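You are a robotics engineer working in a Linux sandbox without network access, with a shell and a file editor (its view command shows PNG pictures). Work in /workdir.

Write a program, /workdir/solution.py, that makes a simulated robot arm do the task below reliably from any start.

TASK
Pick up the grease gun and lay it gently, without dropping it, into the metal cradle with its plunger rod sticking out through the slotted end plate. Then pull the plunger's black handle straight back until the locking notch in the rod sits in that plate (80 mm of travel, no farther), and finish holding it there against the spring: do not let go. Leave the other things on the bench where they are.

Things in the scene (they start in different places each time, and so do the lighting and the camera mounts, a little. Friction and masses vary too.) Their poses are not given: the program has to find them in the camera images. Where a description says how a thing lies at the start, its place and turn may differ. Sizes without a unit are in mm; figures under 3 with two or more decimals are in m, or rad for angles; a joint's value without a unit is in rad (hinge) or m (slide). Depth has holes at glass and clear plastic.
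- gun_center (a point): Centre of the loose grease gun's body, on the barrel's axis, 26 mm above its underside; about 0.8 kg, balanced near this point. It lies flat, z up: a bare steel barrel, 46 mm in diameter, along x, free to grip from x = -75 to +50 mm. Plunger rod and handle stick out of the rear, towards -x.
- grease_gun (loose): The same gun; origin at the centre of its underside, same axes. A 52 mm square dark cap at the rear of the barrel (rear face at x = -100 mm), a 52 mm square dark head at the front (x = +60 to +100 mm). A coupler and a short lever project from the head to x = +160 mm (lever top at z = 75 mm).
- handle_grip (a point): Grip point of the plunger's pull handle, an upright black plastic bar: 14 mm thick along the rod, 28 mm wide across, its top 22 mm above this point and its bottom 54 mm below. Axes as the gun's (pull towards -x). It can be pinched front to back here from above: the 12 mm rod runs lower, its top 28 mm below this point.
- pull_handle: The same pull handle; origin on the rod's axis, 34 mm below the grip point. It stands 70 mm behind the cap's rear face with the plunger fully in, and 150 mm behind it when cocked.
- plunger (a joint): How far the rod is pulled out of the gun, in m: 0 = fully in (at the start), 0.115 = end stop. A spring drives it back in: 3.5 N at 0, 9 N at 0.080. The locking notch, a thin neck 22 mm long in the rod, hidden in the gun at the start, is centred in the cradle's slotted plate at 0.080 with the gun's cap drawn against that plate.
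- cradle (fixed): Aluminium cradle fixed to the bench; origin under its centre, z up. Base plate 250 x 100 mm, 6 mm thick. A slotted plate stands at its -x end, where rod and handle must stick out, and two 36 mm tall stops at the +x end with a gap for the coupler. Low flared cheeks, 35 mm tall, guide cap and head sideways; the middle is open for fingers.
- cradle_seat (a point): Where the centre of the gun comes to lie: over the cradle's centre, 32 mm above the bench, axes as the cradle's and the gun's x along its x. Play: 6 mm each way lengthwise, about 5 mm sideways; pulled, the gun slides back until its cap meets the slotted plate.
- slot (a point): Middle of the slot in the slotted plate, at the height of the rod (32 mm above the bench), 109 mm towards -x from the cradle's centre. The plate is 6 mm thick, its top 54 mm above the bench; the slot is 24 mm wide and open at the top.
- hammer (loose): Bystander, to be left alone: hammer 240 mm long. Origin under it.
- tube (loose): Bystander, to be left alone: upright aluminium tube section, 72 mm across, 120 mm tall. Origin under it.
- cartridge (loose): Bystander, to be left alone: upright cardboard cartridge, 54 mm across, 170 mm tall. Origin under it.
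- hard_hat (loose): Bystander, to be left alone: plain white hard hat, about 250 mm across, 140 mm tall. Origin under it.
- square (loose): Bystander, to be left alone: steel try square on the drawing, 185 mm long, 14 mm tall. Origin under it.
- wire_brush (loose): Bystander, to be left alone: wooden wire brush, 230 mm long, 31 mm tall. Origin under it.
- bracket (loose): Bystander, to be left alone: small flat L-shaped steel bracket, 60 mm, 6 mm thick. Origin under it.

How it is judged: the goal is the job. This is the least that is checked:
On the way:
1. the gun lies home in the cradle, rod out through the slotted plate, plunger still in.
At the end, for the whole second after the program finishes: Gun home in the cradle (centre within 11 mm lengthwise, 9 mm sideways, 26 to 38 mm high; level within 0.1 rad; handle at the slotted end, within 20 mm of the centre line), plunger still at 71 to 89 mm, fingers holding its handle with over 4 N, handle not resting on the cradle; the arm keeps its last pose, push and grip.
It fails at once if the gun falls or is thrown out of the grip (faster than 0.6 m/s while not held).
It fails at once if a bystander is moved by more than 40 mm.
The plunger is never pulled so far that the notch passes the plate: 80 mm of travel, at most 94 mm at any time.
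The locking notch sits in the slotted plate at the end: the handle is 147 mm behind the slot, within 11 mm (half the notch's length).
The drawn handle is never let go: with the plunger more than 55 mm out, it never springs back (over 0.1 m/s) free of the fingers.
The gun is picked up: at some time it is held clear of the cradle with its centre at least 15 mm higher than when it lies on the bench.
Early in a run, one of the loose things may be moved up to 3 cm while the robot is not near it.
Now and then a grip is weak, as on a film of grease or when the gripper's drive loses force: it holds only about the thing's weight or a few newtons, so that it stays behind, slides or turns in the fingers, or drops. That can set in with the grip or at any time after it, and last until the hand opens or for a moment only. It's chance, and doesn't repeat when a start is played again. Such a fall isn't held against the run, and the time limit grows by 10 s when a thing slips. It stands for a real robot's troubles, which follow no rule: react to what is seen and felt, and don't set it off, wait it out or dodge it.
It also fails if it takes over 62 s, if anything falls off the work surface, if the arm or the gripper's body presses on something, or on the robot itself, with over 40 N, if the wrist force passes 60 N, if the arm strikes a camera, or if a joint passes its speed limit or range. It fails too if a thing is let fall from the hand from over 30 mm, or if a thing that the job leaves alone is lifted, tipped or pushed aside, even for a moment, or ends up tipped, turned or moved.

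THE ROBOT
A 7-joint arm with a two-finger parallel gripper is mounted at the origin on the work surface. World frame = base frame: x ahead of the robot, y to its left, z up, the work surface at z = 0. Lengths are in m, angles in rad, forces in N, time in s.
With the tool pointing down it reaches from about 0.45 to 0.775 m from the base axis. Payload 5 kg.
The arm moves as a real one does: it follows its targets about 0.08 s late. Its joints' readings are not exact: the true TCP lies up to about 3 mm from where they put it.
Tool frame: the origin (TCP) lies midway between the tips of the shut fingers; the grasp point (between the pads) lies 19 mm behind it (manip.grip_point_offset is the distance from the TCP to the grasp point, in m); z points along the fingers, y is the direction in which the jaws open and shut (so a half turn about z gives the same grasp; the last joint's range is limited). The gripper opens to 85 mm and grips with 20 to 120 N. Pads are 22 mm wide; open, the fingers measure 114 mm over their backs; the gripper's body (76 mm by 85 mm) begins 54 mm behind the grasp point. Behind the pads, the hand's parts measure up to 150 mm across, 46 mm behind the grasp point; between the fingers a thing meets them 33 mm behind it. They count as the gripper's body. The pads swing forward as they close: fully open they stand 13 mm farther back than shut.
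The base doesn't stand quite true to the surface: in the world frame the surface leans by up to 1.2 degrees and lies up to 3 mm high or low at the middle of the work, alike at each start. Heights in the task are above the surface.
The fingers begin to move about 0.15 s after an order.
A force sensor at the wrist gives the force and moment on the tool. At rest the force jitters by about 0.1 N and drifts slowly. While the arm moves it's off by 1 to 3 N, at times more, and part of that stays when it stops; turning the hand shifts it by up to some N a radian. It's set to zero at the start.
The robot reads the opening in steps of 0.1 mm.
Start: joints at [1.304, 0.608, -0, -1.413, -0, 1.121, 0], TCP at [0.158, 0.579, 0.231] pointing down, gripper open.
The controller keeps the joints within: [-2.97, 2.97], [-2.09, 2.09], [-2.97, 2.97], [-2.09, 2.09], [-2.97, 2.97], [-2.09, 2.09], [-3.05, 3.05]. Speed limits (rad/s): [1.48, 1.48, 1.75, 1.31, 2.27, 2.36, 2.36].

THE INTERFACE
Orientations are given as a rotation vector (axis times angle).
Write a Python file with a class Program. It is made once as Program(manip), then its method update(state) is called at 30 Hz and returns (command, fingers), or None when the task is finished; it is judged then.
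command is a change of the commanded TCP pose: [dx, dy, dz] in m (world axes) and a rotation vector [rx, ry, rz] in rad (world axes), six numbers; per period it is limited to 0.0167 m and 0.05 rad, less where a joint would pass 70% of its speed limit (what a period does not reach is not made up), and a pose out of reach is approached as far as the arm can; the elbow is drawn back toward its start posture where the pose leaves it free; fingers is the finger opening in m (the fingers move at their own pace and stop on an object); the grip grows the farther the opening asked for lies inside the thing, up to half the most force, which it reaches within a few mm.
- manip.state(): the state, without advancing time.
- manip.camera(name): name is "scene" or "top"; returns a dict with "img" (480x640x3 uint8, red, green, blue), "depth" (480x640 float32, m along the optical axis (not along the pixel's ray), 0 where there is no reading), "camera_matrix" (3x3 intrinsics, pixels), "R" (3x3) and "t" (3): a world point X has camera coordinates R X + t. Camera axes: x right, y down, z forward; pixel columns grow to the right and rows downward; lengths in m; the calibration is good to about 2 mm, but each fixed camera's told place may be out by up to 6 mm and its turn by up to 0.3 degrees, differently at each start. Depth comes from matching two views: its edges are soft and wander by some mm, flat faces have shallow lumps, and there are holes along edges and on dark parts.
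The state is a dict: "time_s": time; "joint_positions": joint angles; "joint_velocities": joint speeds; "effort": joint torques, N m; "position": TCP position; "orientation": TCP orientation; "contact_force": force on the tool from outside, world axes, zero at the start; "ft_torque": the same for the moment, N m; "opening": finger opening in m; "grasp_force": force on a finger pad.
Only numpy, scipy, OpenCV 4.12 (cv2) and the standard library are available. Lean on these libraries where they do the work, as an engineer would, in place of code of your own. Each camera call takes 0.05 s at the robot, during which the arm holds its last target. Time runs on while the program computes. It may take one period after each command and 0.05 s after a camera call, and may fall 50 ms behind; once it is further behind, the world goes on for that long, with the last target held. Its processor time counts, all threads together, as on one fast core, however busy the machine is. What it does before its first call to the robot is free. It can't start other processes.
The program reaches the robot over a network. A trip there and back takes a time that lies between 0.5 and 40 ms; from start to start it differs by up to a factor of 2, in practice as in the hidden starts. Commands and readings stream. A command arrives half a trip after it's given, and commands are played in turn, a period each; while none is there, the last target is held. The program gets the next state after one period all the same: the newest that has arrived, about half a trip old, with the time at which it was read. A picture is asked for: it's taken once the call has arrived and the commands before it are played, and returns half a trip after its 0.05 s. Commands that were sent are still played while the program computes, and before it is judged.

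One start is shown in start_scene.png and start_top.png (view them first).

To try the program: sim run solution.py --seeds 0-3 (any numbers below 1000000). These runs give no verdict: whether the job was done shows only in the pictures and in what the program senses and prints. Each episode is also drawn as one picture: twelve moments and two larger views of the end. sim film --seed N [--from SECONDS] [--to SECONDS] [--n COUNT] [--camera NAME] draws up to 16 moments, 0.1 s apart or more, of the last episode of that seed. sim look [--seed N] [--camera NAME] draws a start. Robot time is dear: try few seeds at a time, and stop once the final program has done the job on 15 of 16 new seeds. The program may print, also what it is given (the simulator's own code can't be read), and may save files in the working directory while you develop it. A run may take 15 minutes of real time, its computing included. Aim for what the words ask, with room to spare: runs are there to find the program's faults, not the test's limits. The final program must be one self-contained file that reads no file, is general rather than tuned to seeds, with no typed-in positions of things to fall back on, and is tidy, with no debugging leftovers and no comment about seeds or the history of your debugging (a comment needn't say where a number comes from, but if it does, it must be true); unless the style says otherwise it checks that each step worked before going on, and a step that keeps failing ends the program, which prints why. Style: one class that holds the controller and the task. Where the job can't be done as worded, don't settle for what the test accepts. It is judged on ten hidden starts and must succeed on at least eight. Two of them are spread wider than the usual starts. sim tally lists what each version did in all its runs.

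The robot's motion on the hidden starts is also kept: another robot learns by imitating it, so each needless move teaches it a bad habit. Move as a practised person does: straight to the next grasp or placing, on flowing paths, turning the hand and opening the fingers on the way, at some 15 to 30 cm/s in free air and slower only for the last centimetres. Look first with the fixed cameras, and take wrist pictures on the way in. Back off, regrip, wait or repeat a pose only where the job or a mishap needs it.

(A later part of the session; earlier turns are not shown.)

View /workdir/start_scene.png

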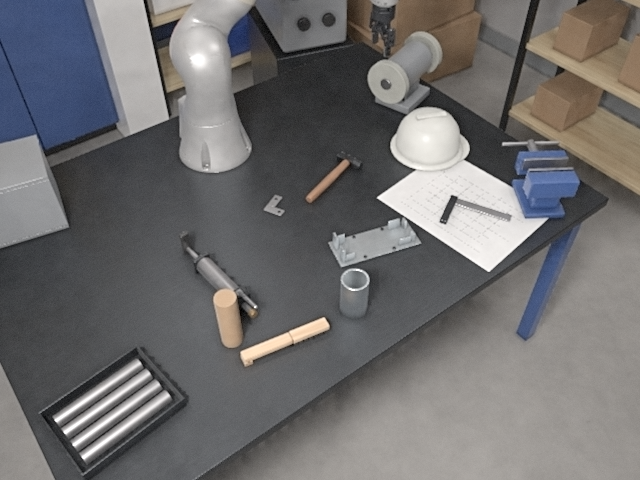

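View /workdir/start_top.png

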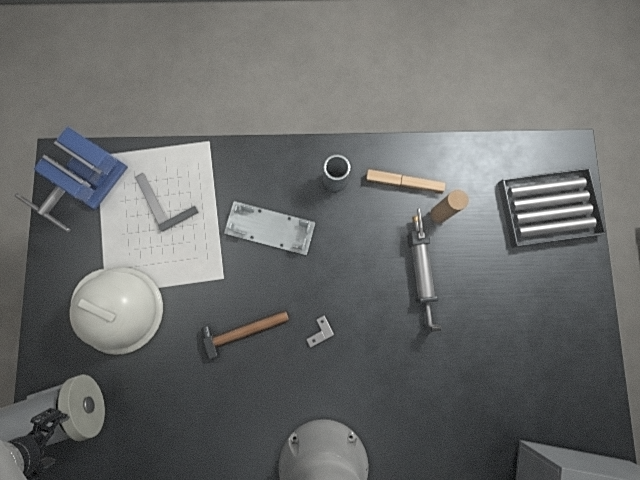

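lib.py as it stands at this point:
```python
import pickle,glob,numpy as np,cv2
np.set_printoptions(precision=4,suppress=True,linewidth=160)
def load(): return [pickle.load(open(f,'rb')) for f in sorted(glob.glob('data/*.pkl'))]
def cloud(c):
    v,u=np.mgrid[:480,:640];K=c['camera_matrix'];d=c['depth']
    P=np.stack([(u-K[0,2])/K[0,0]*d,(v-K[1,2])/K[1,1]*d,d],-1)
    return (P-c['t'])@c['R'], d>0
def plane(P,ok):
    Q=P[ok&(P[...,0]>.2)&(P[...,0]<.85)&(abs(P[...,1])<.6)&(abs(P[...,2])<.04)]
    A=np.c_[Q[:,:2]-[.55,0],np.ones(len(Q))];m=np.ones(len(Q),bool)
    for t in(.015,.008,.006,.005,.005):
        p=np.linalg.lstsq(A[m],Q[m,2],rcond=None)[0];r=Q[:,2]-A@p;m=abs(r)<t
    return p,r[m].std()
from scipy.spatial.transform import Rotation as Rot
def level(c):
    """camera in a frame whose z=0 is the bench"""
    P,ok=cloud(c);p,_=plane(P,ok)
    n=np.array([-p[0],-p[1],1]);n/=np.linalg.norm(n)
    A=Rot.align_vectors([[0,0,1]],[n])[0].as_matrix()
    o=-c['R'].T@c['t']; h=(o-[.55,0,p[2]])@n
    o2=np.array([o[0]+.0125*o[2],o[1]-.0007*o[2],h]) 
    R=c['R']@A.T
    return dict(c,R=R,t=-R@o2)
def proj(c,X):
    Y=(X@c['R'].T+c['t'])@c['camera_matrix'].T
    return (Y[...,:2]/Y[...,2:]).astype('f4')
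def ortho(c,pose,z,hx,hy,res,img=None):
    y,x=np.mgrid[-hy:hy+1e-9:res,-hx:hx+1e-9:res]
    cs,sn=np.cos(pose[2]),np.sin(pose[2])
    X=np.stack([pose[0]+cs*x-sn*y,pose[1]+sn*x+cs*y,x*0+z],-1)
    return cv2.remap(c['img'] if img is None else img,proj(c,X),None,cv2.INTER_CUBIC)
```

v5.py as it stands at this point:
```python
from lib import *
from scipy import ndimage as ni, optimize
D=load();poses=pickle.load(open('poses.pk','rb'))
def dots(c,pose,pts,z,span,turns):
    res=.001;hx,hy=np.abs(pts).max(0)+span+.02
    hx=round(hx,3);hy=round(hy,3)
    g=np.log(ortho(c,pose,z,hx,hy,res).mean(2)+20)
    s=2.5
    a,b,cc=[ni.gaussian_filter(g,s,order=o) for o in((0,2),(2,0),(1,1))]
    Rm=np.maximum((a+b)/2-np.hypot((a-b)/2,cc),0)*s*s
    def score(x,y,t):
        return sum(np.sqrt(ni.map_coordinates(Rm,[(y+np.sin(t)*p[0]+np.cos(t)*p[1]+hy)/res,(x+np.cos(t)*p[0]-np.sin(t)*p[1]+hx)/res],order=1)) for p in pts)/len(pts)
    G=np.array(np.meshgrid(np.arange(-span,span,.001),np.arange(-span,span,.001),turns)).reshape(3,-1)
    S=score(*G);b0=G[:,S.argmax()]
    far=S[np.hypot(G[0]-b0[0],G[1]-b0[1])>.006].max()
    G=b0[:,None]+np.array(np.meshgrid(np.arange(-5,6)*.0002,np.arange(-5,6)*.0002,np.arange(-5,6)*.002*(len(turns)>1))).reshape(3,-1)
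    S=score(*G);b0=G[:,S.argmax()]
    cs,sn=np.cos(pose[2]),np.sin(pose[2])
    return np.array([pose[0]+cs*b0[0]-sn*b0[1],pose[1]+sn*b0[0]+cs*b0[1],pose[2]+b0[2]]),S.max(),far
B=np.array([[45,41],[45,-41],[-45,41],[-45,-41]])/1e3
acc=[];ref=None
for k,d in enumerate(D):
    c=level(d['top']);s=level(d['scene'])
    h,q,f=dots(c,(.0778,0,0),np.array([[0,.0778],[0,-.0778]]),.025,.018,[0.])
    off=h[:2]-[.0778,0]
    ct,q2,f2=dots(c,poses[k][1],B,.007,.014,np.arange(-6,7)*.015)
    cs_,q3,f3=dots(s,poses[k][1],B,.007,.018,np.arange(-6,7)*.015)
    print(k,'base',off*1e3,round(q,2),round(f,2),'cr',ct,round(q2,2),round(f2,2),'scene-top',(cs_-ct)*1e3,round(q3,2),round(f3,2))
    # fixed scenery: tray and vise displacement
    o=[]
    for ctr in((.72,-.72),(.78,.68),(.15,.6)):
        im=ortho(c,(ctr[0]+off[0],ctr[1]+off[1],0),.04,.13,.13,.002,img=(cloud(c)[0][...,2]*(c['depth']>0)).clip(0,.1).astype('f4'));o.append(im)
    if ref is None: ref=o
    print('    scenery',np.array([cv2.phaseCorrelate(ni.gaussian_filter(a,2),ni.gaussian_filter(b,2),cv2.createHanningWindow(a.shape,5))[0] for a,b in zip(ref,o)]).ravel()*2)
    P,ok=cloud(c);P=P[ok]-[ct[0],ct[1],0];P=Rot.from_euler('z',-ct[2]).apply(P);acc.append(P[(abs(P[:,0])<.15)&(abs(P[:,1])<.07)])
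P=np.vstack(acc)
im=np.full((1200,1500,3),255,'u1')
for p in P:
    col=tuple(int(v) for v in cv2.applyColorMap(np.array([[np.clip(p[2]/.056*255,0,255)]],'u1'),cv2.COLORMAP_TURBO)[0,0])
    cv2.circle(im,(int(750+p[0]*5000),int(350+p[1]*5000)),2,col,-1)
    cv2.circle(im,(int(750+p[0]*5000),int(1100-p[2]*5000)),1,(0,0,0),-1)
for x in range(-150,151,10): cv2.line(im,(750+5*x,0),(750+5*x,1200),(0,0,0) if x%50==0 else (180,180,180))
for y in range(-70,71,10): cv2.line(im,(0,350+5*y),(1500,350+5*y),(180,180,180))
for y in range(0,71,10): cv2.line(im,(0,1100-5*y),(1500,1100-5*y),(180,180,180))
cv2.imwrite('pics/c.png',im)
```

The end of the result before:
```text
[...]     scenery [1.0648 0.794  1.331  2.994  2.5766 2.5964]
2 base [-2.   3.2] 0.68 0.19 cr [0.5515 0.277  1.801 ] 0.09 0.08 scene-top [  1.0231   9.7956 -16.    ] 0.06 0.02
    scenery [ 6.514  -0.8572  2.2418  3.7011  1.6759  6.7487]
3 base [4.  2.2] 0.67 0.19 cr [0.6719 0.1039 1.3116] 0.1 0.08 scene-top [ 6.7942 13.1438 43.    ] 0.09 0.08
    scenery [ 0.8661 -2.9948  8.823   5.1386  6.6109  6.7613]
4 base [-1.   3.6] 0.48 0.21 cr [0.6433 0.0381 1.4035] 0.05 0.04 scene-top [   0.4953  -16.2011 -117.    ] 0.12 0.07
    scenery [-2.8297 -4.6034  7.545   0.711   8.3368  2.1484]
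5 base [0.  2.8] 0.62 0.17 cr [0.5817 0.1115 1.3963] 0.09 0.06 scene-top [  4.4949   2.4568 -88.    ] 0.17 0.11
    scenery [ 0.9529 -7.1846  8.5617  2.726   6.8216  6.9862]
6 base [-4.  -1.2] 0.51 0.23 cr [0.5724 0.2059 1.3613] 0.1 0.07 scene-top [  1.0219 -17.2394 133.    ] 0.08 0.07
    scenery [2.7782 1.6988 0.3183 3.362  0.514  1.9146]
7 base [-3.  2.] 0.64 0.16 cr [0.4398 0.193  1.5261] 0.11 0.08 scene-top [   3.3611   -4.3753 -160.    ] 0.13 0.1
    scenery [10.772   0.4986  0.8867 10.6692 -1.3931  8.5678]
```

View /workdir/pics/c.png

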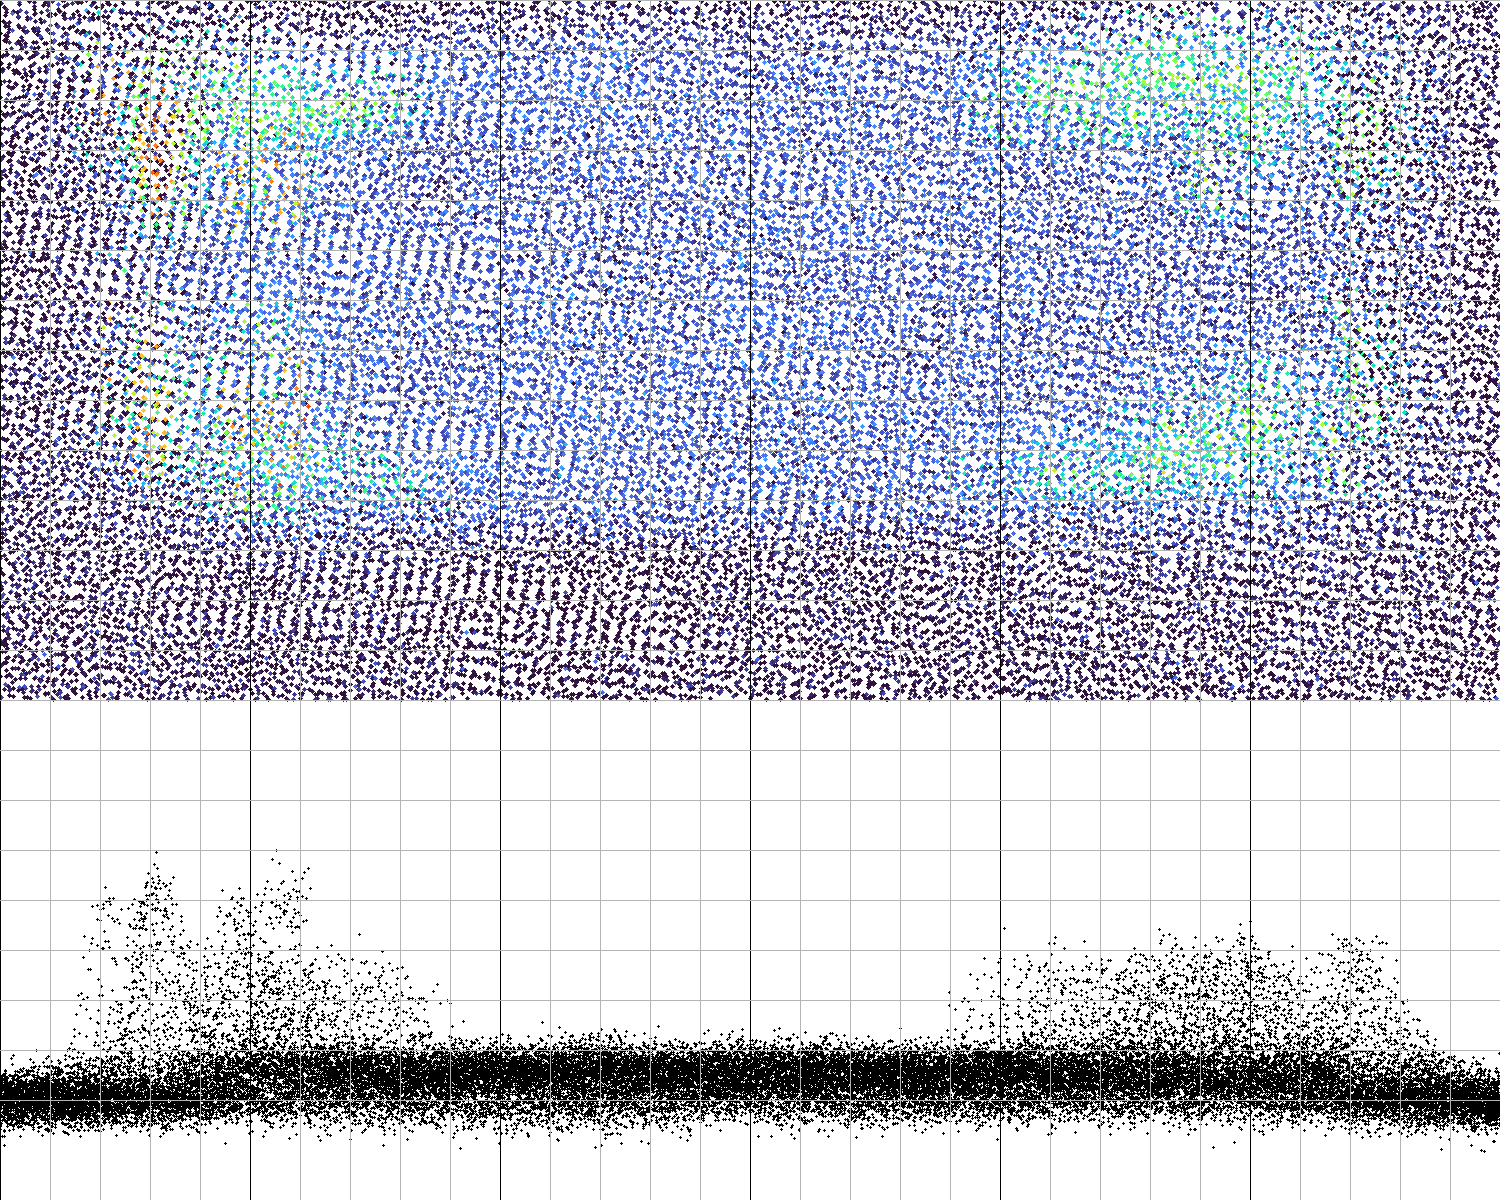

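```bash
cd /workdir; python3 v3.py >/dev/null; python3 - <<'E'
s=open('v5.py').read()
a=s.index("    # fixed scenery");b=s.index("    P,ok=cloud(c);P=P[ok]-")
s=s[:a]+'''    def edge(cam,x,y,t,off):
        g=ortho(cam,(x+off[0],y+off[1],t),0,.05,.06,.0005).mean((0,2));g=abs(ni.gaussian_filter1d(g,4,order=1));return (g.argmax()-100)*.5
    for cam,o in((c,off),(s,off+cs_[:2]-ct[:2])):
        print('     edges',[edge(cam,*e,o) for e in((.95,-.45,0),(.95,0,0),(.95,.4,0),(.4,-.85,np.pi/2))],(-cam['R'].T@cam['t'])[2]-(-d['top' if cam is c else 'scene']['R'].T@d['top' if cam is c else 'scene']['t'])[2])
'''+s[b:]
open('v5.py','w').write(s)
E
python3 v5.py
```

View /workdir/pics/c.png

```text
0 base [5.  1.8] 0.54 0.19 cr [0.4856 0.0347 1.3055] 0.58 0.17 scene-top [-3.735  -0.0994 -9.    ] 0.39 0.13
     edges [np.float64(-4.5), np.float64(-6.0), np.float64(-32.0), np.float64(4.0)] -2.0393889096137485e-05
     edges [np.float64(-4.5), np.float64(-3.5), np.float64(-2.5), np.float64(5.0)] -0.009286275770701513
1 base [2.  1.4] 0.58 0.26 cr [0.5851 0.075  1.6307] 0.57 0.2 scene-top [-6.266   1.7824 -1.    ] 0.41 0.13
     edges [np.float64(-3.5), np.float64(-3.5), np.float64(-4.5), np.float64(3.0)] 0.0018726212265101072
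     edges [np.float64(-1.5), np.float64(0.0), np.float64(0.0), np.float64(-6.0)] -0.007205546016482156
2 base [-2.   3.2] 0.68 0.19 cr [0.572 0.26  1.864] 0.46 0.15 scene-top [ 5.6343 -7.6325 -2.    ] 0.41 0.13
     edges [np.float64(-1.5), np.float64(-5.5), np.float64(-29.5), np.float64(2.5)] 0.008912330366215748
     edges [np.float64(-3.0), np.float64(-3.5), np.float64(12.0), np.float64(45.5)] -0.008673235293753079
3 base [4.  2.2] 0.67 0.19 cr [0.6893 0.1135 1.2566] 0.58 0.15 scene-top [-6.6334 -0.9991  0.    ] 0.29 0.12
     edges [np.float64(-2.0), np.float64(1.0), np.float64(-26.5), np.float64(-1.0)] 0.007457644359329718
     edges [np.float64(-1.0), np.float64(-0.5), np.float64(0.5), np.float64(-3.5)] -0.014834806851178994
4 base [-1.   3.6] 0.48 0.21 cr [0.6619 0.042  1.2925] 0.51 0.15 scene-top [-1.2117 -1.553  21.    ] 0.39 0.13
     edges [np.float64(-5.5), np.float64(-2.5), np.float64(-28.0), np.float64(0.0)] 0.010170531825516083
     edges [np.float64(-2.0), np.float64(-1.5), np.float64(-32.0), np.float64(30.5)] -0.015589425140970947
5 base [0.  2.8] 0.62 0.17 cr [0.5971 0.1184 1.4313] 0.58 0.19 scene-top [-3.5915 -0.7883 10.    ] 0.47 0.17
     edges [np.float64(-3.0), np.float64(-0.5), np.float64(-26.5), np.float64(-0.5)] 0.010725621628898008
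     edges [np.float64(1.5), np.float64(-0.5), np.float64(-1.5), np.float64(37.0)] -0.006965446668894204
6 base [-4.  -1.2] 0.51 0.23 cr [0.5828 0.1912 1.3963] 0.56 0.14 scene-top [10.0788  5.3308  0.    ] 0.38 0.12
     edges [np.float64(-4.5), np.float64(-8.0), np.float64(-34.5), np.float64(4.5)] 0.004707050178611505
     edges [np.float64(8.0), np.float64(9.0), np.float64(-28.5), np.float64(-6.0)] -0.006322261718128441
7 base [-3.  2.] 0.64 0.16 cr [0.4521 0.185  1.4901] 0.54 0.17 scene-top [-3.8413 -4.0205  8.    ] 0.45 0.13
     edges [np.float64(2.5), np.float64(0.5), np.float64(-29.0), np.float64(1.0)] 0.008070769849320758
     edges [np.float64(2.0), np.float64(1.5), np.float64(-25.5), np.float64(28.5)] -0.008667527963181598
```

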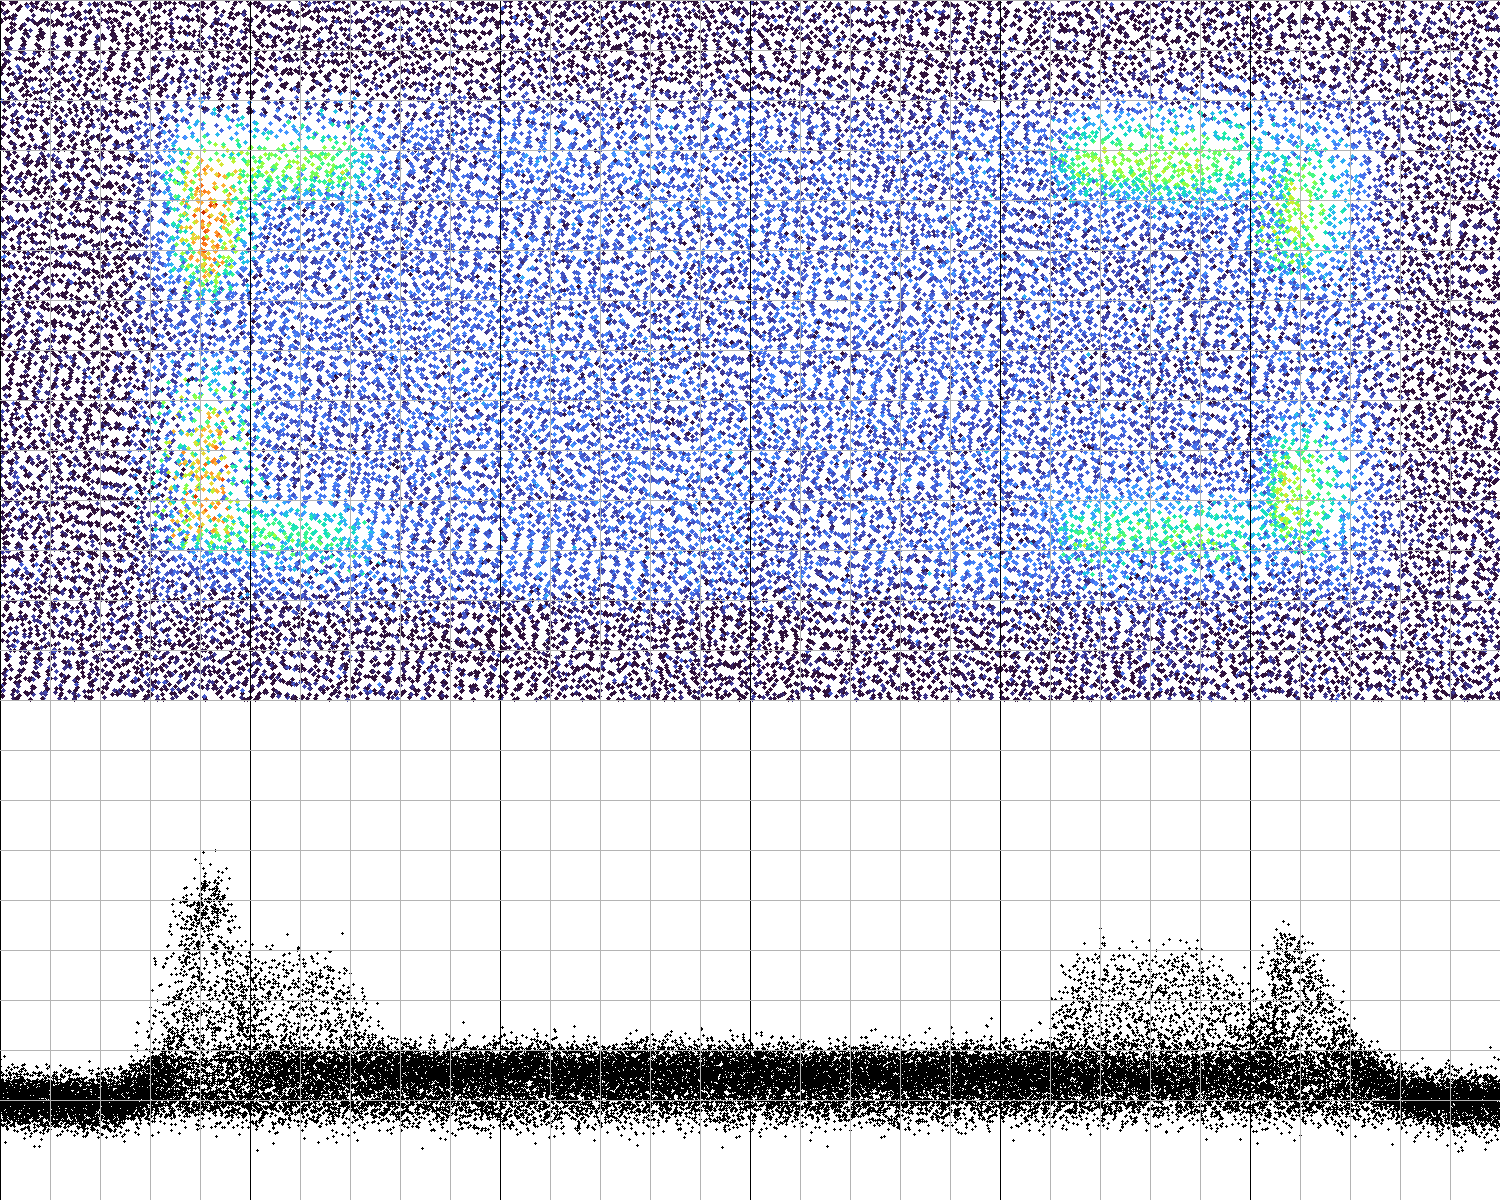

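```bash
cd /workdir; cat > solution.py <<'E'
"""Lay the grease gun into its cradle, draw the plunger back and hold it.

All planning is done in the bench frame: the world frame, tilted and shifted so
that the work surface is z = 0. A hand pose is [x, y, z, yaw, pitch, roll] of the
grasp point, with the fingers pointing down at zero pitch and roll. The gun's and
the cradle's poses have the same form.
"""
import itertools

import cv2
import numpy as np
from scipy import ndimage, optimize
from scipy.spatial.transform import Rotation

DT = 1 / 30
UP = np.array([0.0, 0.0, 1.0])
FINGERS_DOWN = Rotation.from_euler("x", np.pi)

# The robot.
BASE_HOLES = np.array([[0.0778, 0.0778], [0.0778, -0.0778]])  # front mounting holes
BASE_HOLES_Z = 0.025
WORK_MIDDLE = np.array([0.55, 0.0])
MIN_REACH = 0.45
WRIST_RANGE = 2.85
OPEN = 0.085

# Motion.
SPEED, TURN_RATE = 0.29, 1.25
SPEED_UP, SLOW_DOWN = 0.7, 0.4
TOUCH_SPEED = 0.015

# The gun, about its centre: boxes (centre, half sizes) and rods (x from, x to, radius).
GUN_BOXES = np.array([[-94, 0, 0, 6, 26, 26],      # cap
                      [80, 0, 0, 20, 26, 26],      # head
                      [-170, 0, 18, 7, 14, 38],    # handle
                      [82, 0, 34, 8, 7, 8],        # lever pivot
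                      [120, 0, 44, 40, 4, 5]]) / 1000
GUN_RODS = np.array([[-88, 60, 23], [-165, -100, 6], [100, 148, 8]]) / 1000
GUN_AXIS_Z = 0.026
BARREL = 0.046
HANDLE = 0.014
HANDLE_GRIP = np.array([-0.170, 0.0, 0.034])
GRIP_ABOVE_AXIS = 0.005
STROKE = 0.080

# The cradle.
BOLTS = np.array([[45, 41], [45, -41], [-45, 41], [-45, -41]]) / 1000
BOLTS_Z = 0.007
SEAT_Z = 0.032
PLAY = 0.006
STAND_OFF = 0.009   # the cap comes down this far ahead of the slotted plate
TOUCH_Z = 0.071     # gun centre with its underside between stop and plate height
CARRY_Z = 0.106

# Heights as the depth camera sees them: (x from, x to, |y| from, |y| to, height).
GUN_RELIEF = np.array([[-195, 175, 0, 50, 0], [-102, 102, 0, 26, 50], [-170, -100, 0, 6, 30],
                       [-180, -160, 0, 16, 50], [100, 160, 0, 7, 50]]) / 1000
CRADLE_RELIEF = np.array([[-135, 135, 0, 58, 0], [-125, 125, 0, 50, 6], [-103, -77, 32, 43, 23],
                          [62, 98, 32, 43, 25], [104, 114, 16, 40, 27],
                          [-114, -104, 12, 40, 40]]) / 1000

# Height maps.
CELL = 0.006
MAP_CORNER = np.array([-0.05, -0.85])
MAP_SHAPE = (175, 284)
TALLEST_THING = 0.21
LEVEL_STEP = 0.01

# Outlines for the clearance test, about the grasp point: (x, y, lowest z, radius).
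HAND_OUTLINE = np.array([[0, -45, -19, 18], [0, 45, -19, 18], [0, -40, 30, 38], [0, 40, 30, 38],
                         [0, 0, 130, 70]]) / 1000
GUN_OUTLINE = np.array([[x, 0, -31, 28 if abs(x) < 100 else 15] for x in range(-165, 156, 32)]) / 1000

# Grid that holds the distance to the gun's surface.
FIELD_CORNER = np.array([-0.22, -0.07, -0.07])
FIELD_STEP = 0.002
FIELD_SHAPE = (211, 71, 86)


class Program:
    """The task is one generator that yields a command in each period."""

    def __init__(self, manip):
        self.manip = manip
        self.gun_field = self._gun_field()
        self.gun_templates = self._templates(GUN_RELIEF)
        self.cradle_templates = self._templates(CRADLE_RELIEF)
        self.fingers = OPEN
        self.steps = self._task()

    def update(self, state):
        self.state = state
        try:
            return next(self.steps, None)
        except RuntimeError as reason:
            print(f"Stopped at {state['time_s']:.1f} s: {reason}")
            return None

    # ------------------------------------------------------------------ task

    def _task(self):
        gun = self._survey()
        gun = yield from self._reach_gun(gun)
        yield from self._grip(BARREL)
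        yield from self._carry()
        yield from self._seat()
        yield from self._reach_handle()
        handle = yield from self._pinch_handle()
        yield from self._pull(handle)

    def _reach_gun(self, gun):
        turn = self._wrap(self.cradle[3] - gun[3])
        yaws = [yaw for yaw in gun[3] + np.pi * np.arange(-3, 4)
                if self._wrist_allows(gun, yaw) and self._wrist_allows(self.cradle, yaw + turn)]
        yaw = min(yaws, key=lambda yaw: abs(yaw - self.pose[3]))
        goal = np.r_[gun[:3] + GRIP_ABOVE_AXIS * UP, yaw, 0, 0]
        path = self._plan([goal], HAND_OUTLINE, 0.125, 0.035)
        late = np.argmax(np.linalg.norm(path[:, :3] - goal[:3], axis=1) < 0.17)
        yield from self._follow(path[:late])
        points = self._points(self._view("scene"))
        seen, _ = self._fit_gun(points[points[:, 2] < 0.1], gun, flat=True, search=0.036)
        print('late', (seen-gun)*1000)
        path = path[late:]
        change = seen - gun
        if np.hypot(*change[:2]) > 0.005 or abs(change[3]) > 0.04:
            change[2] = 0
            path = path + self._ease(np.arange(len(path)) / (0.6 * len(path)))[:, None] * change
            gun = gun + change
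        self.gun_yaw_in_hand = gun[3] - path[-1, 3]
        yield from self._follow(path)
        return gun

    def _grip(self, width):
        self.empty = self._force()
        self.fingers = width - 0.012
        for _ in range(45):
            yield self._command(self.pose)
            if self.state["grasp_force"] > 30:
                return

    def _carry(self):
        spot = self._place(self.cradle, [STAND_OFF - PLAY, 0, TOUCH_Z + GRIP_ABOVE_AXIS])
        yaws = self._wrap(self.cradle[3] - self.gun_yaw_in_hand) + 2 * np.pi * np.arange(-1, 2)
        goals = [np.r_[spot, yaw, 0, 0] for yaw in yaws if self._wrist_allows(spot, yaw)]
        body = GUN_OUTLINE * [np.cos(self.gun_yaw_in_hand), 1, 1, 1]
        path = self._plan(goals, np.vstack([HAND_OUTLINE, body]), CARRY_Z + GRIP_ABOVE_AXIS, 0.022)
        yield from self._follow(path)

    def _seat(self):
        ahead, side, _ = self._turn(self.cradle).as_matrix().T
        for _ in range(3):
            yield self._command(self.pose)
        rest = self._force()
        for _ in range(45):
            yield self._shift(-TOUCH_SPEED * DT * ahead)
            if (self._force() - rest) @ ahead > 3:
                break
        back = (self._position() - self.pose[:3]) @ ahead + 0.001
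        print('touch', (self._position() - self.cradle[:3]) @ ahead + PLAY, back)
        yield self._shift(back * ahead)
        for _ in range(90):
            push = self._force() - rest
            left = self.pose[2] - SEAT_Z - GRIP_ABOVE_AXIS
            if push[2] > 5:
                break
            give = sum(axis * np.sign(push @ axis) * max(abs(push @ axis) - 2.5, 0) for axis in (ahead, side))
            yield self._shift(np.clip(0.003 * give, -0.02, 0.02) * DT - np.clip(3 * left, TOUCH_SPEED, 0.05) * DT * UP)
        print('seat', self._position()[2] - SEAT_Z - GRIP_ABOVE_AXIS, push, (self._position() - self.cradle[:3]) @ side)
        yield self._shift((self._position()[2] - self.pose[2]) * UP)
        self.gun = np.r_[self.pose[:3] - GRIP_ABOVE_AXIS * UP, self.cradle[3:]]
        self.fingers = 0.066
        while self.state["opening"] < 0.054:
            yield self._command(self.pose)

    def _reach_handle(self):
        spot = self._place(self.gun, HANDLE_GRIP)
        yaw = min((self.pose[3] + turn for turn in (-np.pi / 2, np.pi / 2)),
                  key=lambda yaw: abs(yaw - np.arctan2(spot[1], spot[0])))
        goal = np.r_[spot, yaw, 0, 0]
        path = self._timed(self._route(self.pose, goal, 0.125, 0.018, window=(0.0, 0.95)))
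        for pose in path:
            if pose[2] > 0.095:
                self.fingers = 0.042
            yield self._command(pose)

    def _pinch_handle(self):
        ahead = self._turn(self.cradle).apply([1, 0, 0])
        for _ in range(3):
            yield self._command(self.pose)
        for _ in range(60):
            self.fingers = max(self.fingers - 0.0015, 0.002)
            yield self._command(self.pose)
            if self.state["grasp_force"] > 30:
                break
        return self.pose.copy()

    def _pull(self, handle):
        ahead = self._turn(self.cradle).apply([1, 0, 0])
        goal = handle - np.r_[STROKE * ahead, 0, 0, 0]
        yield from self._follow(self._timed(np.linspace(self.pose, goal, 80), 0.08))
        for _ in range(12):
            yield self._command(self.pose)

    # ---------------------------------------------------------------- motion

    def _command(self, pose):
        """The command that takes the hand's target to a pose."""
        (old_tcp, old_turn), (tcp, turn) = self._tcp(self.pose), self._tcp(pose)
        self.pose = np.array(pose)
        return np.r_[tcp - old_tcp, (turn * old_turn.inv()).as_rotvec()], self.fingers

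    def _shift(self, step):
        return self._command(self.pose + np.r_[step, 0, 0, 0])

    def _follow(self, path):
        for pose in path:
            yield self._command(pose)

    def _tcp(self, pose):
        """World position and orientation of the TCP at a hand pose."""
        turn = self.bench_turn * self._turn(pose) * FINGERS_DOWN
        grasp = self.bench_turn.apply(pose[:3]) + self.bench_origin
        return grasp + turn.apply(self.manip.grip_point_offset * UP), turn

    def _measured_pose(self):
        turn = Rotation.from_rotvec(self.state["orientation"])
        grasp = self.state["position"] - turn.apply(self.manip.grip_point_offset * UP)
        return np.r_[self.bench_turn.inv().apply(grasp - self.bench_origin),
                     (self.bench_turn.inv() * turn * FINGERS_DOWN).as_euler("ZYX")]

    def _position(self):
        return self._measured_pose()[:3]

    def _force(self):
        return self.bench_turn.inv().apply(self.state["contact_force"])

    @staticmethod
    def _wrist_allows(spot, yaw):
        return abs(np.arctan2(spot[1], spot[0]) - yaw) < WRIST_RANGE

    def _plan(self, goals, outline, height, rounding):
        """The quickest timed path to one of the goals that keeps the outline clear of things."""
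        best_cost, best = np.inf, None
        for goal in goals:
            closest = min(MIN_REACH, np.hypot(*self.pose[:2]), np.hypot(*goal[:2])) - 0.005
            routes = itertools.product((0, 0.05, 0.13), (0, 0.04, -0.04, 0.08, -0.08, 0.13, 0.18),
                                       ((0, 0.92), (0.35, 0.95), (0, 0.55)))
            for lift, bulge, window in routes:
                length = np.linalg.norm(goal[:2] - self.pose[:2])
                turning = abs(goal[3] - self.pose[3]) / TURN_RATE
                share = window[1] - window[0]
                cost = (max(turning, share * length / SPEED) + (1 - share) * length / SPEED
                        + 4 * abs(bulge) + 15 * lift)
                if cost >= best_cost:
                    continue
                route = self._route(self.pose, goal, height + lift, rounding, bulge, window)
                if np.hypot(route[:, 0], route[:, 1]).min() < closest:
                    cost += 1000 * (closest - np.hypot(route[:, 0], route[:, 1]).min())
                gaps = self._gaps(route[::4], outline)
                wanted = np.minimum(0.05, np.maximum(0.01, min(gaps[0], gaps[-1])))
                cost += 200 * max(wanted - gaps.min(), 0)
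                if cost < best_cost:
                    best_cost, best = cost, route
                    info = (lift, bulge, window, gaps.min(), gaps[0], gaps[-1])
        print('plan', best_cost, info)
        return self._timed(best)

    def _route(self, start, goal, height, rounding, bulge=0.0, window=(0, 1)):
        """Up, across and down, with rounded corners. The hand turns within a window of the way across."""
        u = np.linspace(0, 1, 40)[:, None]
        across = start + u * (goal - start)
        chord = goal[:2] - start[:2]
        outward = np.array([-chord[1], chord[0]]) / max(np.linalg.norm(chord), 1e-6)
        across[:, :2] += 4 * u * (1 - u) * bulge * outward * np.sign(outward @ start[:2])
        across[:, 2] = np.linspace(max(start[2], height), max(goal[2], height), len(u))
        turned = np.clip((u - window[0]) / (window[1] - window[0]), 0, 1)
        across[:, 3:] = start[3:] + turned * (goal[3:] - start[3:])
        corners = np.vstack([start, across, goal])
        way = np.r_[0, np.cumsum(self._lengths(corners))]
        even = np.linspace(0, way[-1], int(way[-1] / 0.004) + 2)
        route = np.column_stack([np.interp(even, way, column) for column in corners.T])
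        sigma = rounding / 0.004
        pad = int(4 * sigma) + 1
        route = np.pad(route, ((pad, pad), (0, 0)), "reflect", reflect_type="odd")
        return ndimage.gaussian_filter1d(route, sigma, axis=0)[pad:-pad]

    @staticmethod
    def _lengths(route):
        """Lengths of a route's steps, a turn counting as the way that takes as long."""
        steps = np.diff(route, axis=0)
        parts = [np.linalg.norm(steps[:, :3], axis=1), np.linalg.norm(steps[:, 3:], axis=1) * SPEED / TURN_RATE]
        return np.linalg.norm(parts, ord=4, axis=0) + 1e-9

    def _timed(self, route, speed=SPEED):
        """One pose per period along a route, starting and ending at rest."""
        way = np.r_[0, np.cumsum(self._lengths(route))]
        even = np.linspace(0, way[-1], 400)
        middle = (even[1:] + even[:-1]) / 2
        pace = np.minimum(speed, np.sqrt(2 * np.minimum(SPEED_UP * middle, SLOW_DOWN * (way[-1] - middle))))
        times = np.r_[0, np.cumsum(np.diff(even) / pace)]
        gone = np.interp(np.arange(1, times[-1] / DT + 1) * DT, times, even)
        return np.column_stack([np.interp(gone, way, column) for column in route.T])

    def _gaps(self, route, outline):
        """The least sideways gap between the outline and other things at each pose of a route."""
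        spots = (route[:, 0] + 1j * route[:, 1])[:, None] \
            + np.exp(1j * route[:, 3:4]) * (outline[:, 0] + 1j * outline[:, 1])
        index = [(route[:, 2:3] + outline[:, 2]) / LEVEL_STEP,
                 (spots.real - MAP_CORNER[0]) / CELL, (spots.imag - MAP_CORNER[1]) / CELL]
        return (ndimage.map_coordinates(self.free_space, index, order=0, mode="nearest") - outline[:, 3]).min(axis=1)

    # ------------------------------------------------------------ perception

    def _survey(self):
        """Calibrate both cameras, find the cradle and map the bench. Returns the gun's pose."""
        shots = {name: self.manip.camera(name) for name in ("top", "scene")}
        self._calibrate(shots)
        top = self._view("top", shots["top"])
        points = self._points(top)
        self.cradle = self._find_cradle(top, points)
        gun = self._find_gun(points)
        seen, _ = self._fit_gun(self._points(self._view("scene", shots["scene"])), gun, flat=True, search=0.012)
        print('cradle', self.cradle, 'gun', gun, 'scene', (seen-gun)*1000)
        self.mounts["scene"]["place"][:2] += (gun - seen)[:2]
        self._map_obstacles(points, gun)
        self.pose = self._measured_pose()
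        return gun

    def _calibrate(self, shots):
        """Set up the bench frame, level each camera on the bench and centre the top one on the robot's base."""
        planes = {name: self._bench_plane(shot) for name, shot in shots.items()}
        slope_x, slope_y, height = np.mean(list(planes.values()), axis=0)
        self.bench_turn = Rotation.align_vectors([-slope_x, -slope_y, 1], UP)[0]
        self.bench_origin = (np.clip(height / 2, -0.002, 0.002) - WORK_MIDDLE @ [slope_x, slope_y]) * UP
        self.mounts = {}
        for name, (slope_x, slope_y, height) in planes.items():
            lean = Rotation.align_vectors([-slope_x, -slope_y, 1], UP)[0]
            told = -shots[name]["R"].T @ shots[name]["t"]
            place = self.bench_turn.inv().apply(told - self.bench_origin)
            ranged = (told - np.r_[WORK_MIDDLE, height]) @ lean.apply(UP)
            place[2] = (place[2] + ranged) / 2
            self.mounts[name] = {"R": shots[name]["R"] @ lean.as_matrix(), "place": place, "scale": place[2] / ranged}
        base, contrast = self._find_dots(self._view("top", shots["top"]), np.zeros(6), BASE_HOLES, BASE_HOLES_Z, [0])
        if contrast > 0.3:
            self.mounts["top"]["place"][:2] -= base[:2]

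    def _bench_plane(self, shot):
        """Slopes of the bench, and its height at the middle of the work, as one camera sees them."""
        points = self._points({**shot, "place": -shot["R"].T @ shot["t"]}, stride=3)
        points = points[np.all(np.abs(points - np.r_[WORK_MIDDLE, 0]) < [0.35, 0.6, 0.04], axis=1)]
        terms = np.c_[points[:, :2] - WORK_MIDDLE, np.ones(len(points))]
        flat = np.ones(len(points), bool)
        for limit in (0.015, 0.008, 0.006, 0.006, 0.006):
            plane = np.linalg.lstsq(terms[flat], points[flat, 2], rcond=None)[0]
            flat = np.abs(terms @ plane - points[:, 2]) < limit
        return plane

    def _view(self, name, shot=None):
        """A picture with its camera's corrected pose in the bench frame."""
        shot, mount = shot or self.manip.camera(name), self.mounts[name]
        return {**shot, **mount, "depth": shot["depth"] * np.float32(mount["scale"])}

    @staticmethod
    def _points(view, stride=1):
        depth = view["depth"][::stride, ::stride]
        rows, columns = np.nonzero(depth)
        pixels = np.column_stack([columns * stride, rows * stride, np.ones(len(rows))]) * depth[rows, columns, None]
        return pixels @ (np.linalg.inv(view["camera_matrix"]).T @ view["R"]) + view["place"]

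    @staticmethod
    def _height_map(points):
        """The greatest height in each cell, -1 where nothing was seen."""
        cells = np.rint((points[:, :2] - MAP_CORNER) / CELL).astype(int)
        inside = np.all((cells >= 0) & (cells < MAP_SHAPE), axis=1)
        heights = np.full(MAP_SHAPE, -1.0)
        np.maximum.at(heights, tuple(cells[inside].T), points[inside, 2])
        return heights.astype(np.float32)

    def _map_obstacles(self, points, gun):
        """For each height, the distance to the nearest thing that comes within 15 mm of it."""
        points = points[(points[:, 2] > 0.012) & (points[:, 2] < TALLEST_THING)]
        on_gun = self._gun_distance(self._local(gun, points)) < 0.02
        on_cradle = np.all(np.abs(self._local(self.cradle, points)) < [0.135, 0.06, 0.07], axis=1)
        heights = cv2.medianBlur(self._height_map(points[~on_gun & ~on_cradle]), 3)
        self.free_space = np.array([
            cv2.distanceTransform(np.uint8(heights < level - 0.015), cv2.DIST_L2, 5).clip(max=100) * CELL
            for level in np.arange(0, TALLEST_THING + 0.03, LEVEL_STEP)])

    @staticmethod
    def _relief(relief, x, y):
        """Height of a relief at places in its own frame, -1 outside it."""
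        heights = np.full(x.shape, -1, np.float32)
        for x_from, x_to, y_from, y_to, height in relief:
            heights[(x >= x_from) & (x <= x_to) & (abs(y) >= y_from) & (abs(y) <= y_to)] = height
        return heights

    def _templates(self, relief):
        """A relief drawn at each heading, as (heading, heights, mask)."""
        templates = []
        for yaw in np.radians(np.arange(0, 360, 6)):
            size = np.abs(np.exp(1j * yaw) * (relief[0, 0] + 1j * relief[0, 3] * np.array([-1, 1])).reshape(-1, 1)
                          * [1, 1j]).max()
            half = int(size / CELL) + 1
            x, y = np.mgrid[-half:half + 1, -half:half + 1] * CELL
            local = (x + 1j * y) * np.exp(-1j * yaw)
            heights = self._relief(relief, local.real, local.imag)
            templates.append((yaw, heights.clip(0), np.float32(heights >= 0)))
        return templates

    @staticmethod
    def _matches(heights, templates):
        """The best pose for each template in a height map, the best first."""
        found = []
        for yaw, template, mask in templates:
            misfit = cv2.matchTemplate(heights, template, cv2.TM_SQDIFF, mask=mask)
            least, _, (column, row), _ = cv2.minMaxLoc(misfit)
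            spot = MAP_CORNER + (np.array([row, column]) + len(mask) // 2) * CELL
            found.append((least / mask.sum(), np.r_[spot, 0, yaw, 0, 0]))
        return [pose for _, pose in sorted(found, key=lambda match: match[0])]

    def _find_dots(self, view, guess, dots, height, turns):
        """Refine a pose by a pattern of small dark dots. Returns the pose and the dots' contrast."""
        step, search = 0.001, 0.018
        half = np.abs(dots).max(axis=0) + search + 0.015
        x, y = np.mgrid[-half[0]:half[0]:step, -half[1]:half[1]:step]
        spots = self._place(guess, np.c_[x.ravel(), y.ravel(), np.full(x.size, height)])
        pixels = (spots - view["place"]) @ (view["camera_matrix"] @ view["R"]).T
        pixels = np.float32(pixels[:, :2] / pixels[:, 2:]).reshape(*x.shape, 2)
        shade = np.log(cv2.remap(view["img"], pixels, None, cv2.INTER_CUBIC).mean(axis=2) + 20)
        xx, yy, xy = (2.5 ** 2 * ndimage.gaussian_filter(shade, 2.5, order) for order in ((2, 0), (0, 2), (1, 1)))
        darkness = np.sqrt(np.maximum((xx + yy) / 2 - np.hypot((xx - yy) / 2, xy), 0))

        def best_of(*ranges):
            dx, dy, turn = np.array(np.meshgrid(*ranges)).reshape(3, -1)
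            at = dx + 1j * dy + np.exp(1j * turn) * (dots[:, :1] + 1j * dots[:, 1:])
            score = ndimage.map_coordinates(darkness, [(at.real + half[0]) / step, (at.imag + half[1]) / step], order=1)
            best = score.mean(axis=0).argmax()
            return dx[best], dy[best], turn[best], score[:, best].mean()

        coarse, fine = np.arange(-search, search, step), np.linspace(-1, 1, 9)
        dx, dy, turn, _ = best_of(coarse, coarse, turns)
        dx, dy, turn, contrast = best_of(dx + step * fine, dy + step * fine, turn + np.ptp(turns) / len(turns) * fine)
        return np.r_[self._place(guess, [dx, dy, 0]), guess[3] + turn, 0, 0], contrast

    def _find_cradle(self, view, points):
        """Match the posts in depth, refine on the bolts, then tell the ends apart by their heights."""
        heights = self._height_map(points).clip(0, 0.08)
        for guess in self._matches(heights, self.cradle_templates)[:12]:
            pose, contrast = self._find_dots(view, guess, BOLTS, BOLTS_Z, np.arange(-7, 8) * 0.015)
            if contrast > 0.3:
                break
        else:
            raise RuntimeError("the cradle was not found")
        x, y, z = self._local(pose, points).T
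        over = (abs(x) < 0.12) & (abs(y) < 0.048) & (z < 0.06)
        forward, backward = (np.mean((self._relief(CRADLE_RELIEF, way * x[over], y[over]) - z[over]) ** 2)
                             for way in (1, -1))
        print('cradle dir', forward**.5, backward**.5, contrast)
        pose[3] = self._wrap(pose[3] + (np.pi if backward < forward else 0))
        return pose

    def _find_gun(self, points):
        heights = self._height_map(points[points[:, 2] < 0.135])
        heights = np.where(heights < -0.5, np.float32(0.02), heights.clip(0, 0.05))
        guess = self._matches(heights, self.gun_templates)[0] + [0, 0, GUN_AXIS_Z, 0, 0, 0]
        fits = [self._fit_gun(points, guess + [0, 0, 0, turn, 0, 0], flat=True, search=0.012) for turn in (0, np.pi)]
        print('gun dir', [f[1] for f in fits])
        return max(fits, key=lambda fit: fit[1])[0]

    @staticmethod
    def _gun_field():
        grid = np.moveaxis(np.indices(FIELD_SHAPE), 0, -1) * FIELD_STEP + FIELD_CORNER
        radial = np.hypot(grid[..., 1], grid[..., 2])
        beyond = [np.abs(grid - box[:3]) - box[3:] for box in GUN_BOXES]
        beyond += [np.stack([np.abs(grid[..., 0] - (a + b) / 2) - (b - a) / 2, radial - r], -1) for a, b, r in GUN_RODS]
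        return np.min([np.linalg.norm(d.clip(0), axis=-1) + d.max(axis=-1).clip(max=0) for d in beyond], axis=0)

    def _gun_distance(self, local):
        index = np.moveaxis((local - FIELD_CORNER) / FIELD_STEP, -1, 0)
        return ndimage.map_coordinates(self.gun_field, index, order=1, mode="nearest")

    def _fit_gun(self, points, guess, flat, search):
        """Fit the gun's shape to the points near a guess. Returns the pose and the number of points on it."""
        points = points[points[:, 2] > 0.015]
        local = self._local(guess, points)
        points = points[np.all(np.abs(local) < np.array([0.19, 0.045, 0.07]) + search, axis=1)]
        if len(points) < 100:
            return guess, 0
        sample = points[::len(points) // 500 + 1]

        def support(local):
            return np.exp(-(self._gun_distance(local) / 0.005) ** 2).sum(axis=-1)

        offsets = np.arange(-search, search + 0.001, 0.006)
        shifts = np.array(list(itertools.product(offsets, offsets, [0])))
        start = guess.copy()
        start[:3] = self._place(guess, shifts[support(self._local(guess, sample[::2]) - shifts[:, None]).argmax()])
        free = np.eye(6)[:4 if flat else 6] * [1, 1, 1, 10, 10, 30]
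        fit = optimize.least_squares(lambda change: self._gun_distance(self._local(start + change @ free, sample)),
                                     np.zeros(len(free)), loss="cauchy", f_scale=0.003, x_scale=0.005,
                                     ftol=1e-4, max_nfev=20)
        pose = start + fit.x @ free
        return pose, support(self._local(pose, points))

    # -------------------------------------------------------------- geometry

    @staticmethod
    def _turn(pose):
        return Rotation.from_euler("ZYX", pose[3:])

    def _place(self, pose, local):
        return np.asarray(local) @ self._turn(pose).as_matrix().T + pose[:3]

    def _local(self, pose, points):
        return (points - pose[:3]) @ self._turn(pose).as_matrix()

    @staticmethod
    def _wrap(angle):
        return (angle + np.pi) % (2 * np.pi) - np.pi

    @staticmethod
    def _ease(share):
        return (1 - np.cos(np.pi * np.clip(share, 0, 1))) / 2
E
cat > off.py <<'E'
from lib import *
import time,sys,solution
cv2.setNumThreads(1)
class M:
    grip_point_offset=.0187
    def camera(s,n):
        s.k[n]=s.k.get(n,0)+1
        return s.d[n if s.k[n]==1 else n+'2']
m=M();p=solution.Program(m)
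for i,d in enumerate(load()):
    m.d=d;m.k={};p.state=d['state'];print('---',i);t=time.process_time()
    g=p._survey();t1=time.process_time()
    ts=[];gen=p._reach_gun(g)
    for c in gen: ts.append(time.process_time())
    t2=time.process_time();cs=[]
    for c in p._carry(): cs.append(time.process_time())
    print('survey %.2f plan %.2f late %.3f plan2 %.2f'%(t1-t,ts[0]-t1,np.diff(ts).max(),cs[0]-t2),len(ts)/30,len(cs)/30)
E
OMP_NUM_THREADS=1 OPENBLAS_NUM_THREADS=1 python3 off.py
```

```text
--- 0
cradle dir 0.004729972730659837 0.006486204875919538 0.5808961185928712
gun dir [np.float64(1271.8594093172655), np.float64(1007.0977669544191)]
cradle [0.4817 0.0333 0.     1.3059 0.     0.    ] gun [ 0.5523 -0.3171  0.0245  0.7797  0.      0.    ] scene [ 4.5954  3.1063 -1.3119 -5.0669  0.      0.    ]
plan 4.441153545231094 (0.05, 0.08, (0, 0.92), np.float64(0.05788838368654251), np.float64(0.5300000238418578), np.float64(0.05788838368654251))
late [-1.0969  0.0254 -1.935   3.6106  0.      0.    ]
plan 1.2417788163741639 (0, 0, (0, 0.55), np.float64(0.05788838368654251), np.float64(0.05788838368654251), np.float64(0.21990236699581145))
survey 0.93 plan 0.03 late 0.041 plan2 0.00 4.4 2.1
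--- 1
cradle dir 0.0053504102750434575 0.006726300941853743 0.5739663786107585
gun dir [np.float64(1293.4238292865311), np.float64(1031.7359661565933)]
cradle [0.5833 0.0733 0.     1.627  0.     0.    ] gun [ 0.4344 -0.3417  0.0254  4.7904  0.      0.    ] scene [-2.0128 -0.0038 -0.0834  6.7965  0.      0.    ]
plan 3.827185535844115 (0, 0.13, (0, 0.92), np.float64(0.05636279952526092), np.float64(0.5300000238418578), np.float64(0.12053956866264343))
late [ 1.2534  0.1801  1.5971 -3.0709  0.      0.    ]
plan 4.018275533070256 (0, 0, (0, 0.92), np.float64(0.0029999992251396185), np.float64(0.0029999992251396185), np.float64(0.14188836765289306))
survey 0.80 plan 0.02 late 0.050 plan2 0.02 4.433333333333334 3.466666666666667
--- 2
cradle dir 0.005445783032778102 0.006782588064366633 0.4564163608328799
gun dir [np.float64(1391.5444732965516), np.float64(1104.2688328968238)]
cradle [0.5727 0.2559 0.     1.8735 0.     0.    ] gun [ 0.4244 -0.2316  0.0258  1.1543  0.      0.    ] scene [ 5.2098  3.3709 -1.4454  1.371   0.      0.    ]
plan 4.209891560191041 (0.05, 0.13, (0, 0.92), np.float64(0.07190699797868728), np.float64(0.5300000238418578), np.float64(0.1995255674123764))
late [ -0.1825   0.628   -0.7642 -17.7771   0.       0.    ]
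plan 1.7655243363918798 (0, 0, (0.35, 0.95), np.float64(0.06538139343261719), np.float64(0.15648835957050322), np.float64(0.06538139343261719))
survey 0.84 plan 0.03 late 0.042 plan2 0.00 4.066666666666666 2.6333333333333333
--- 3
cradle dir 0.005433685349819733 0.0066697083828734524 0.5729596876104179
gun dir [np.float64(1362.9414443604965), np.float64(1124.664625006058)]
cradle [0.6842 0.1103 0.     1.2566 0.     0.    ] gun [ 0.5543 -0.3522  0.0248  4.0446  0.      0.    ] scene [-2.6924  8.5381 -1.375  -3.8718  0.      0.    ]
plan 4.555979926192649 (0.05, 0.08, (0, 0.92), np.float64(0.06599999886751175), np.float64(0.5300000238418578), np.float64(0.09988837194442748))
late [-0.5808 -0.2665  0.1907 -7.1806  0.      0.    ]
plan 3.7637600503198834 (0, 0, (0, 0.92), np.float64(0.0029999992251396185), np.float64(0.0029999992251396185), np.float64(0.13335816812515258))
survey 0.84 plan 0.04 late 0.044 plan2 0.03 4.5 3.3
--- 4
cradle dir 0.005970818061839287 0.007050504014820087 0.5058098493793588
gun dir [np.float64(1339.210912195859), np.float64(1048.5192984165055)]
cradle [0.662  0.0387 0.     1.2979 0.     0.    ] gun [ 0.469  -0.4217  0.025   5.1611  0.      0.    ] scene [-1.0004  2.6441  0.6972  8.6578  0.      0.    ]
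plan 4.528944208840558 (0, 0.13, (0.35, 0.95), np.float64(0.04799999964237213), np.float64(0.5300000238418578), np.float64(0.06745118153095245))
late [0.3481 1.0959 1.335  5.4956 0.     0.    ]
plan 4.834500092725172 (0, -0.04, (0, 0.92), np.float64(-0.002999999895691871), np.float64(-0.002999999895691871), np.float64(0.04590699326992035))
survey 0.90 plan 0.03 late 0.064 plan2 0.05 4.8 3.1
--- 5
cradle dir 0.004824424932192545 0.0064011818622555705 0.5718138902582659
gun dir [np.float64(1413.0539087259754), np.float64(1167.6271009578622)]
cradle [0.5956 0.115  0.     1.4281 0.     0.    ] gun [ 0.4162 -0.2469  0.0256  0.7602  0.      0.    ] scene [ 0.9709  0.2529  1.8857 -2.3866  0.      0.    ]
plan 4.448346362271698 (0.05, 0.18, (0, 0.92), np.float64(0.08512558710575104), np.float64(0.5300000238418578), np.float64(0.1803999866247177))
late [ 1.4387 -0.4661  0.57    2.9226  0.      0.    ]
plan 1.4026216459257612 (0, 0, (0, 0.92), np.float64(0.13935816538333892), np.float64(0.1803999866247177), np.float64(0.14305116486549377))
survey 0.97 plan 0.03 late 0.054 plan2 0.00 4.266666666666667 2.2666666666666666
--- 6
cradle dir 0.005716182814476632 0.006714347321441162 0.5590077909024026
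gun dir [np.float64(1227.3506533867787), np.float64(999.7396993290838)]
cradle [0.5869 0.1923 0.     1.3994 0.     0.    ] gun [ 0.5217 -0.2218  0.0237  5.251   0.      0.    ] scene [ 6.3308  2.0986  0.8736 -6.4045  0.      0.    ]
plan 4.096417223843487 (0.05, 0.08, (0, 0.92), np.float64(0.06590699326992035), np.float64(0.5300000238418578), np.float64(0.1547813631296158))
late [ -1.4786  -0.2747  -0.8073 -10.038    0.       0.    ]
plan 4.4254108774649925 (0, 0, (0, 0.92), np.float64(-0.0018186004459857935), np.float64(-0.0018186004459857935), np.float64(0.13245117723941802))
survey 0.89 plan 0.03 late 0.047 plan2 0.04 4.2 2.966666666666667
--- 7
cradle dir 0.00470722024041434 0.0065015367021180786 0.5413355169821917
gun dir [np.float64(1407.3402148131083), np.float64(1146.4873906627158)]
cradle [0.4541 0.183  0.     1.4891 0.     0.    ] gun [ 0.4791 -0.2263  0.0259  0.595   0.      0.    ] scene [  1.2453  -3.8944  -1.7081 -31.5674   0.       0.    ]
plan 3.501472355061954 (0, 0.13, (0, 0.92), np.float64(0.05036280226707458), np.float64(0.5300000238418578), np.float64(0.14857677292823793))
late [ -0.6611  -0.5461  -0.5408 -30.0996   0.       0.    ]
plan 1.424385649506881 (0, 0, (0.35, 0.95), np.float64(0.08088838368654251), np.float64(0.11448837876319885), np.float64(0.08088838368654251))
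survey 0.95 plan 0.01 late 0.049 plan2 0.00 3.966666666666667 2.3333333333333335
```

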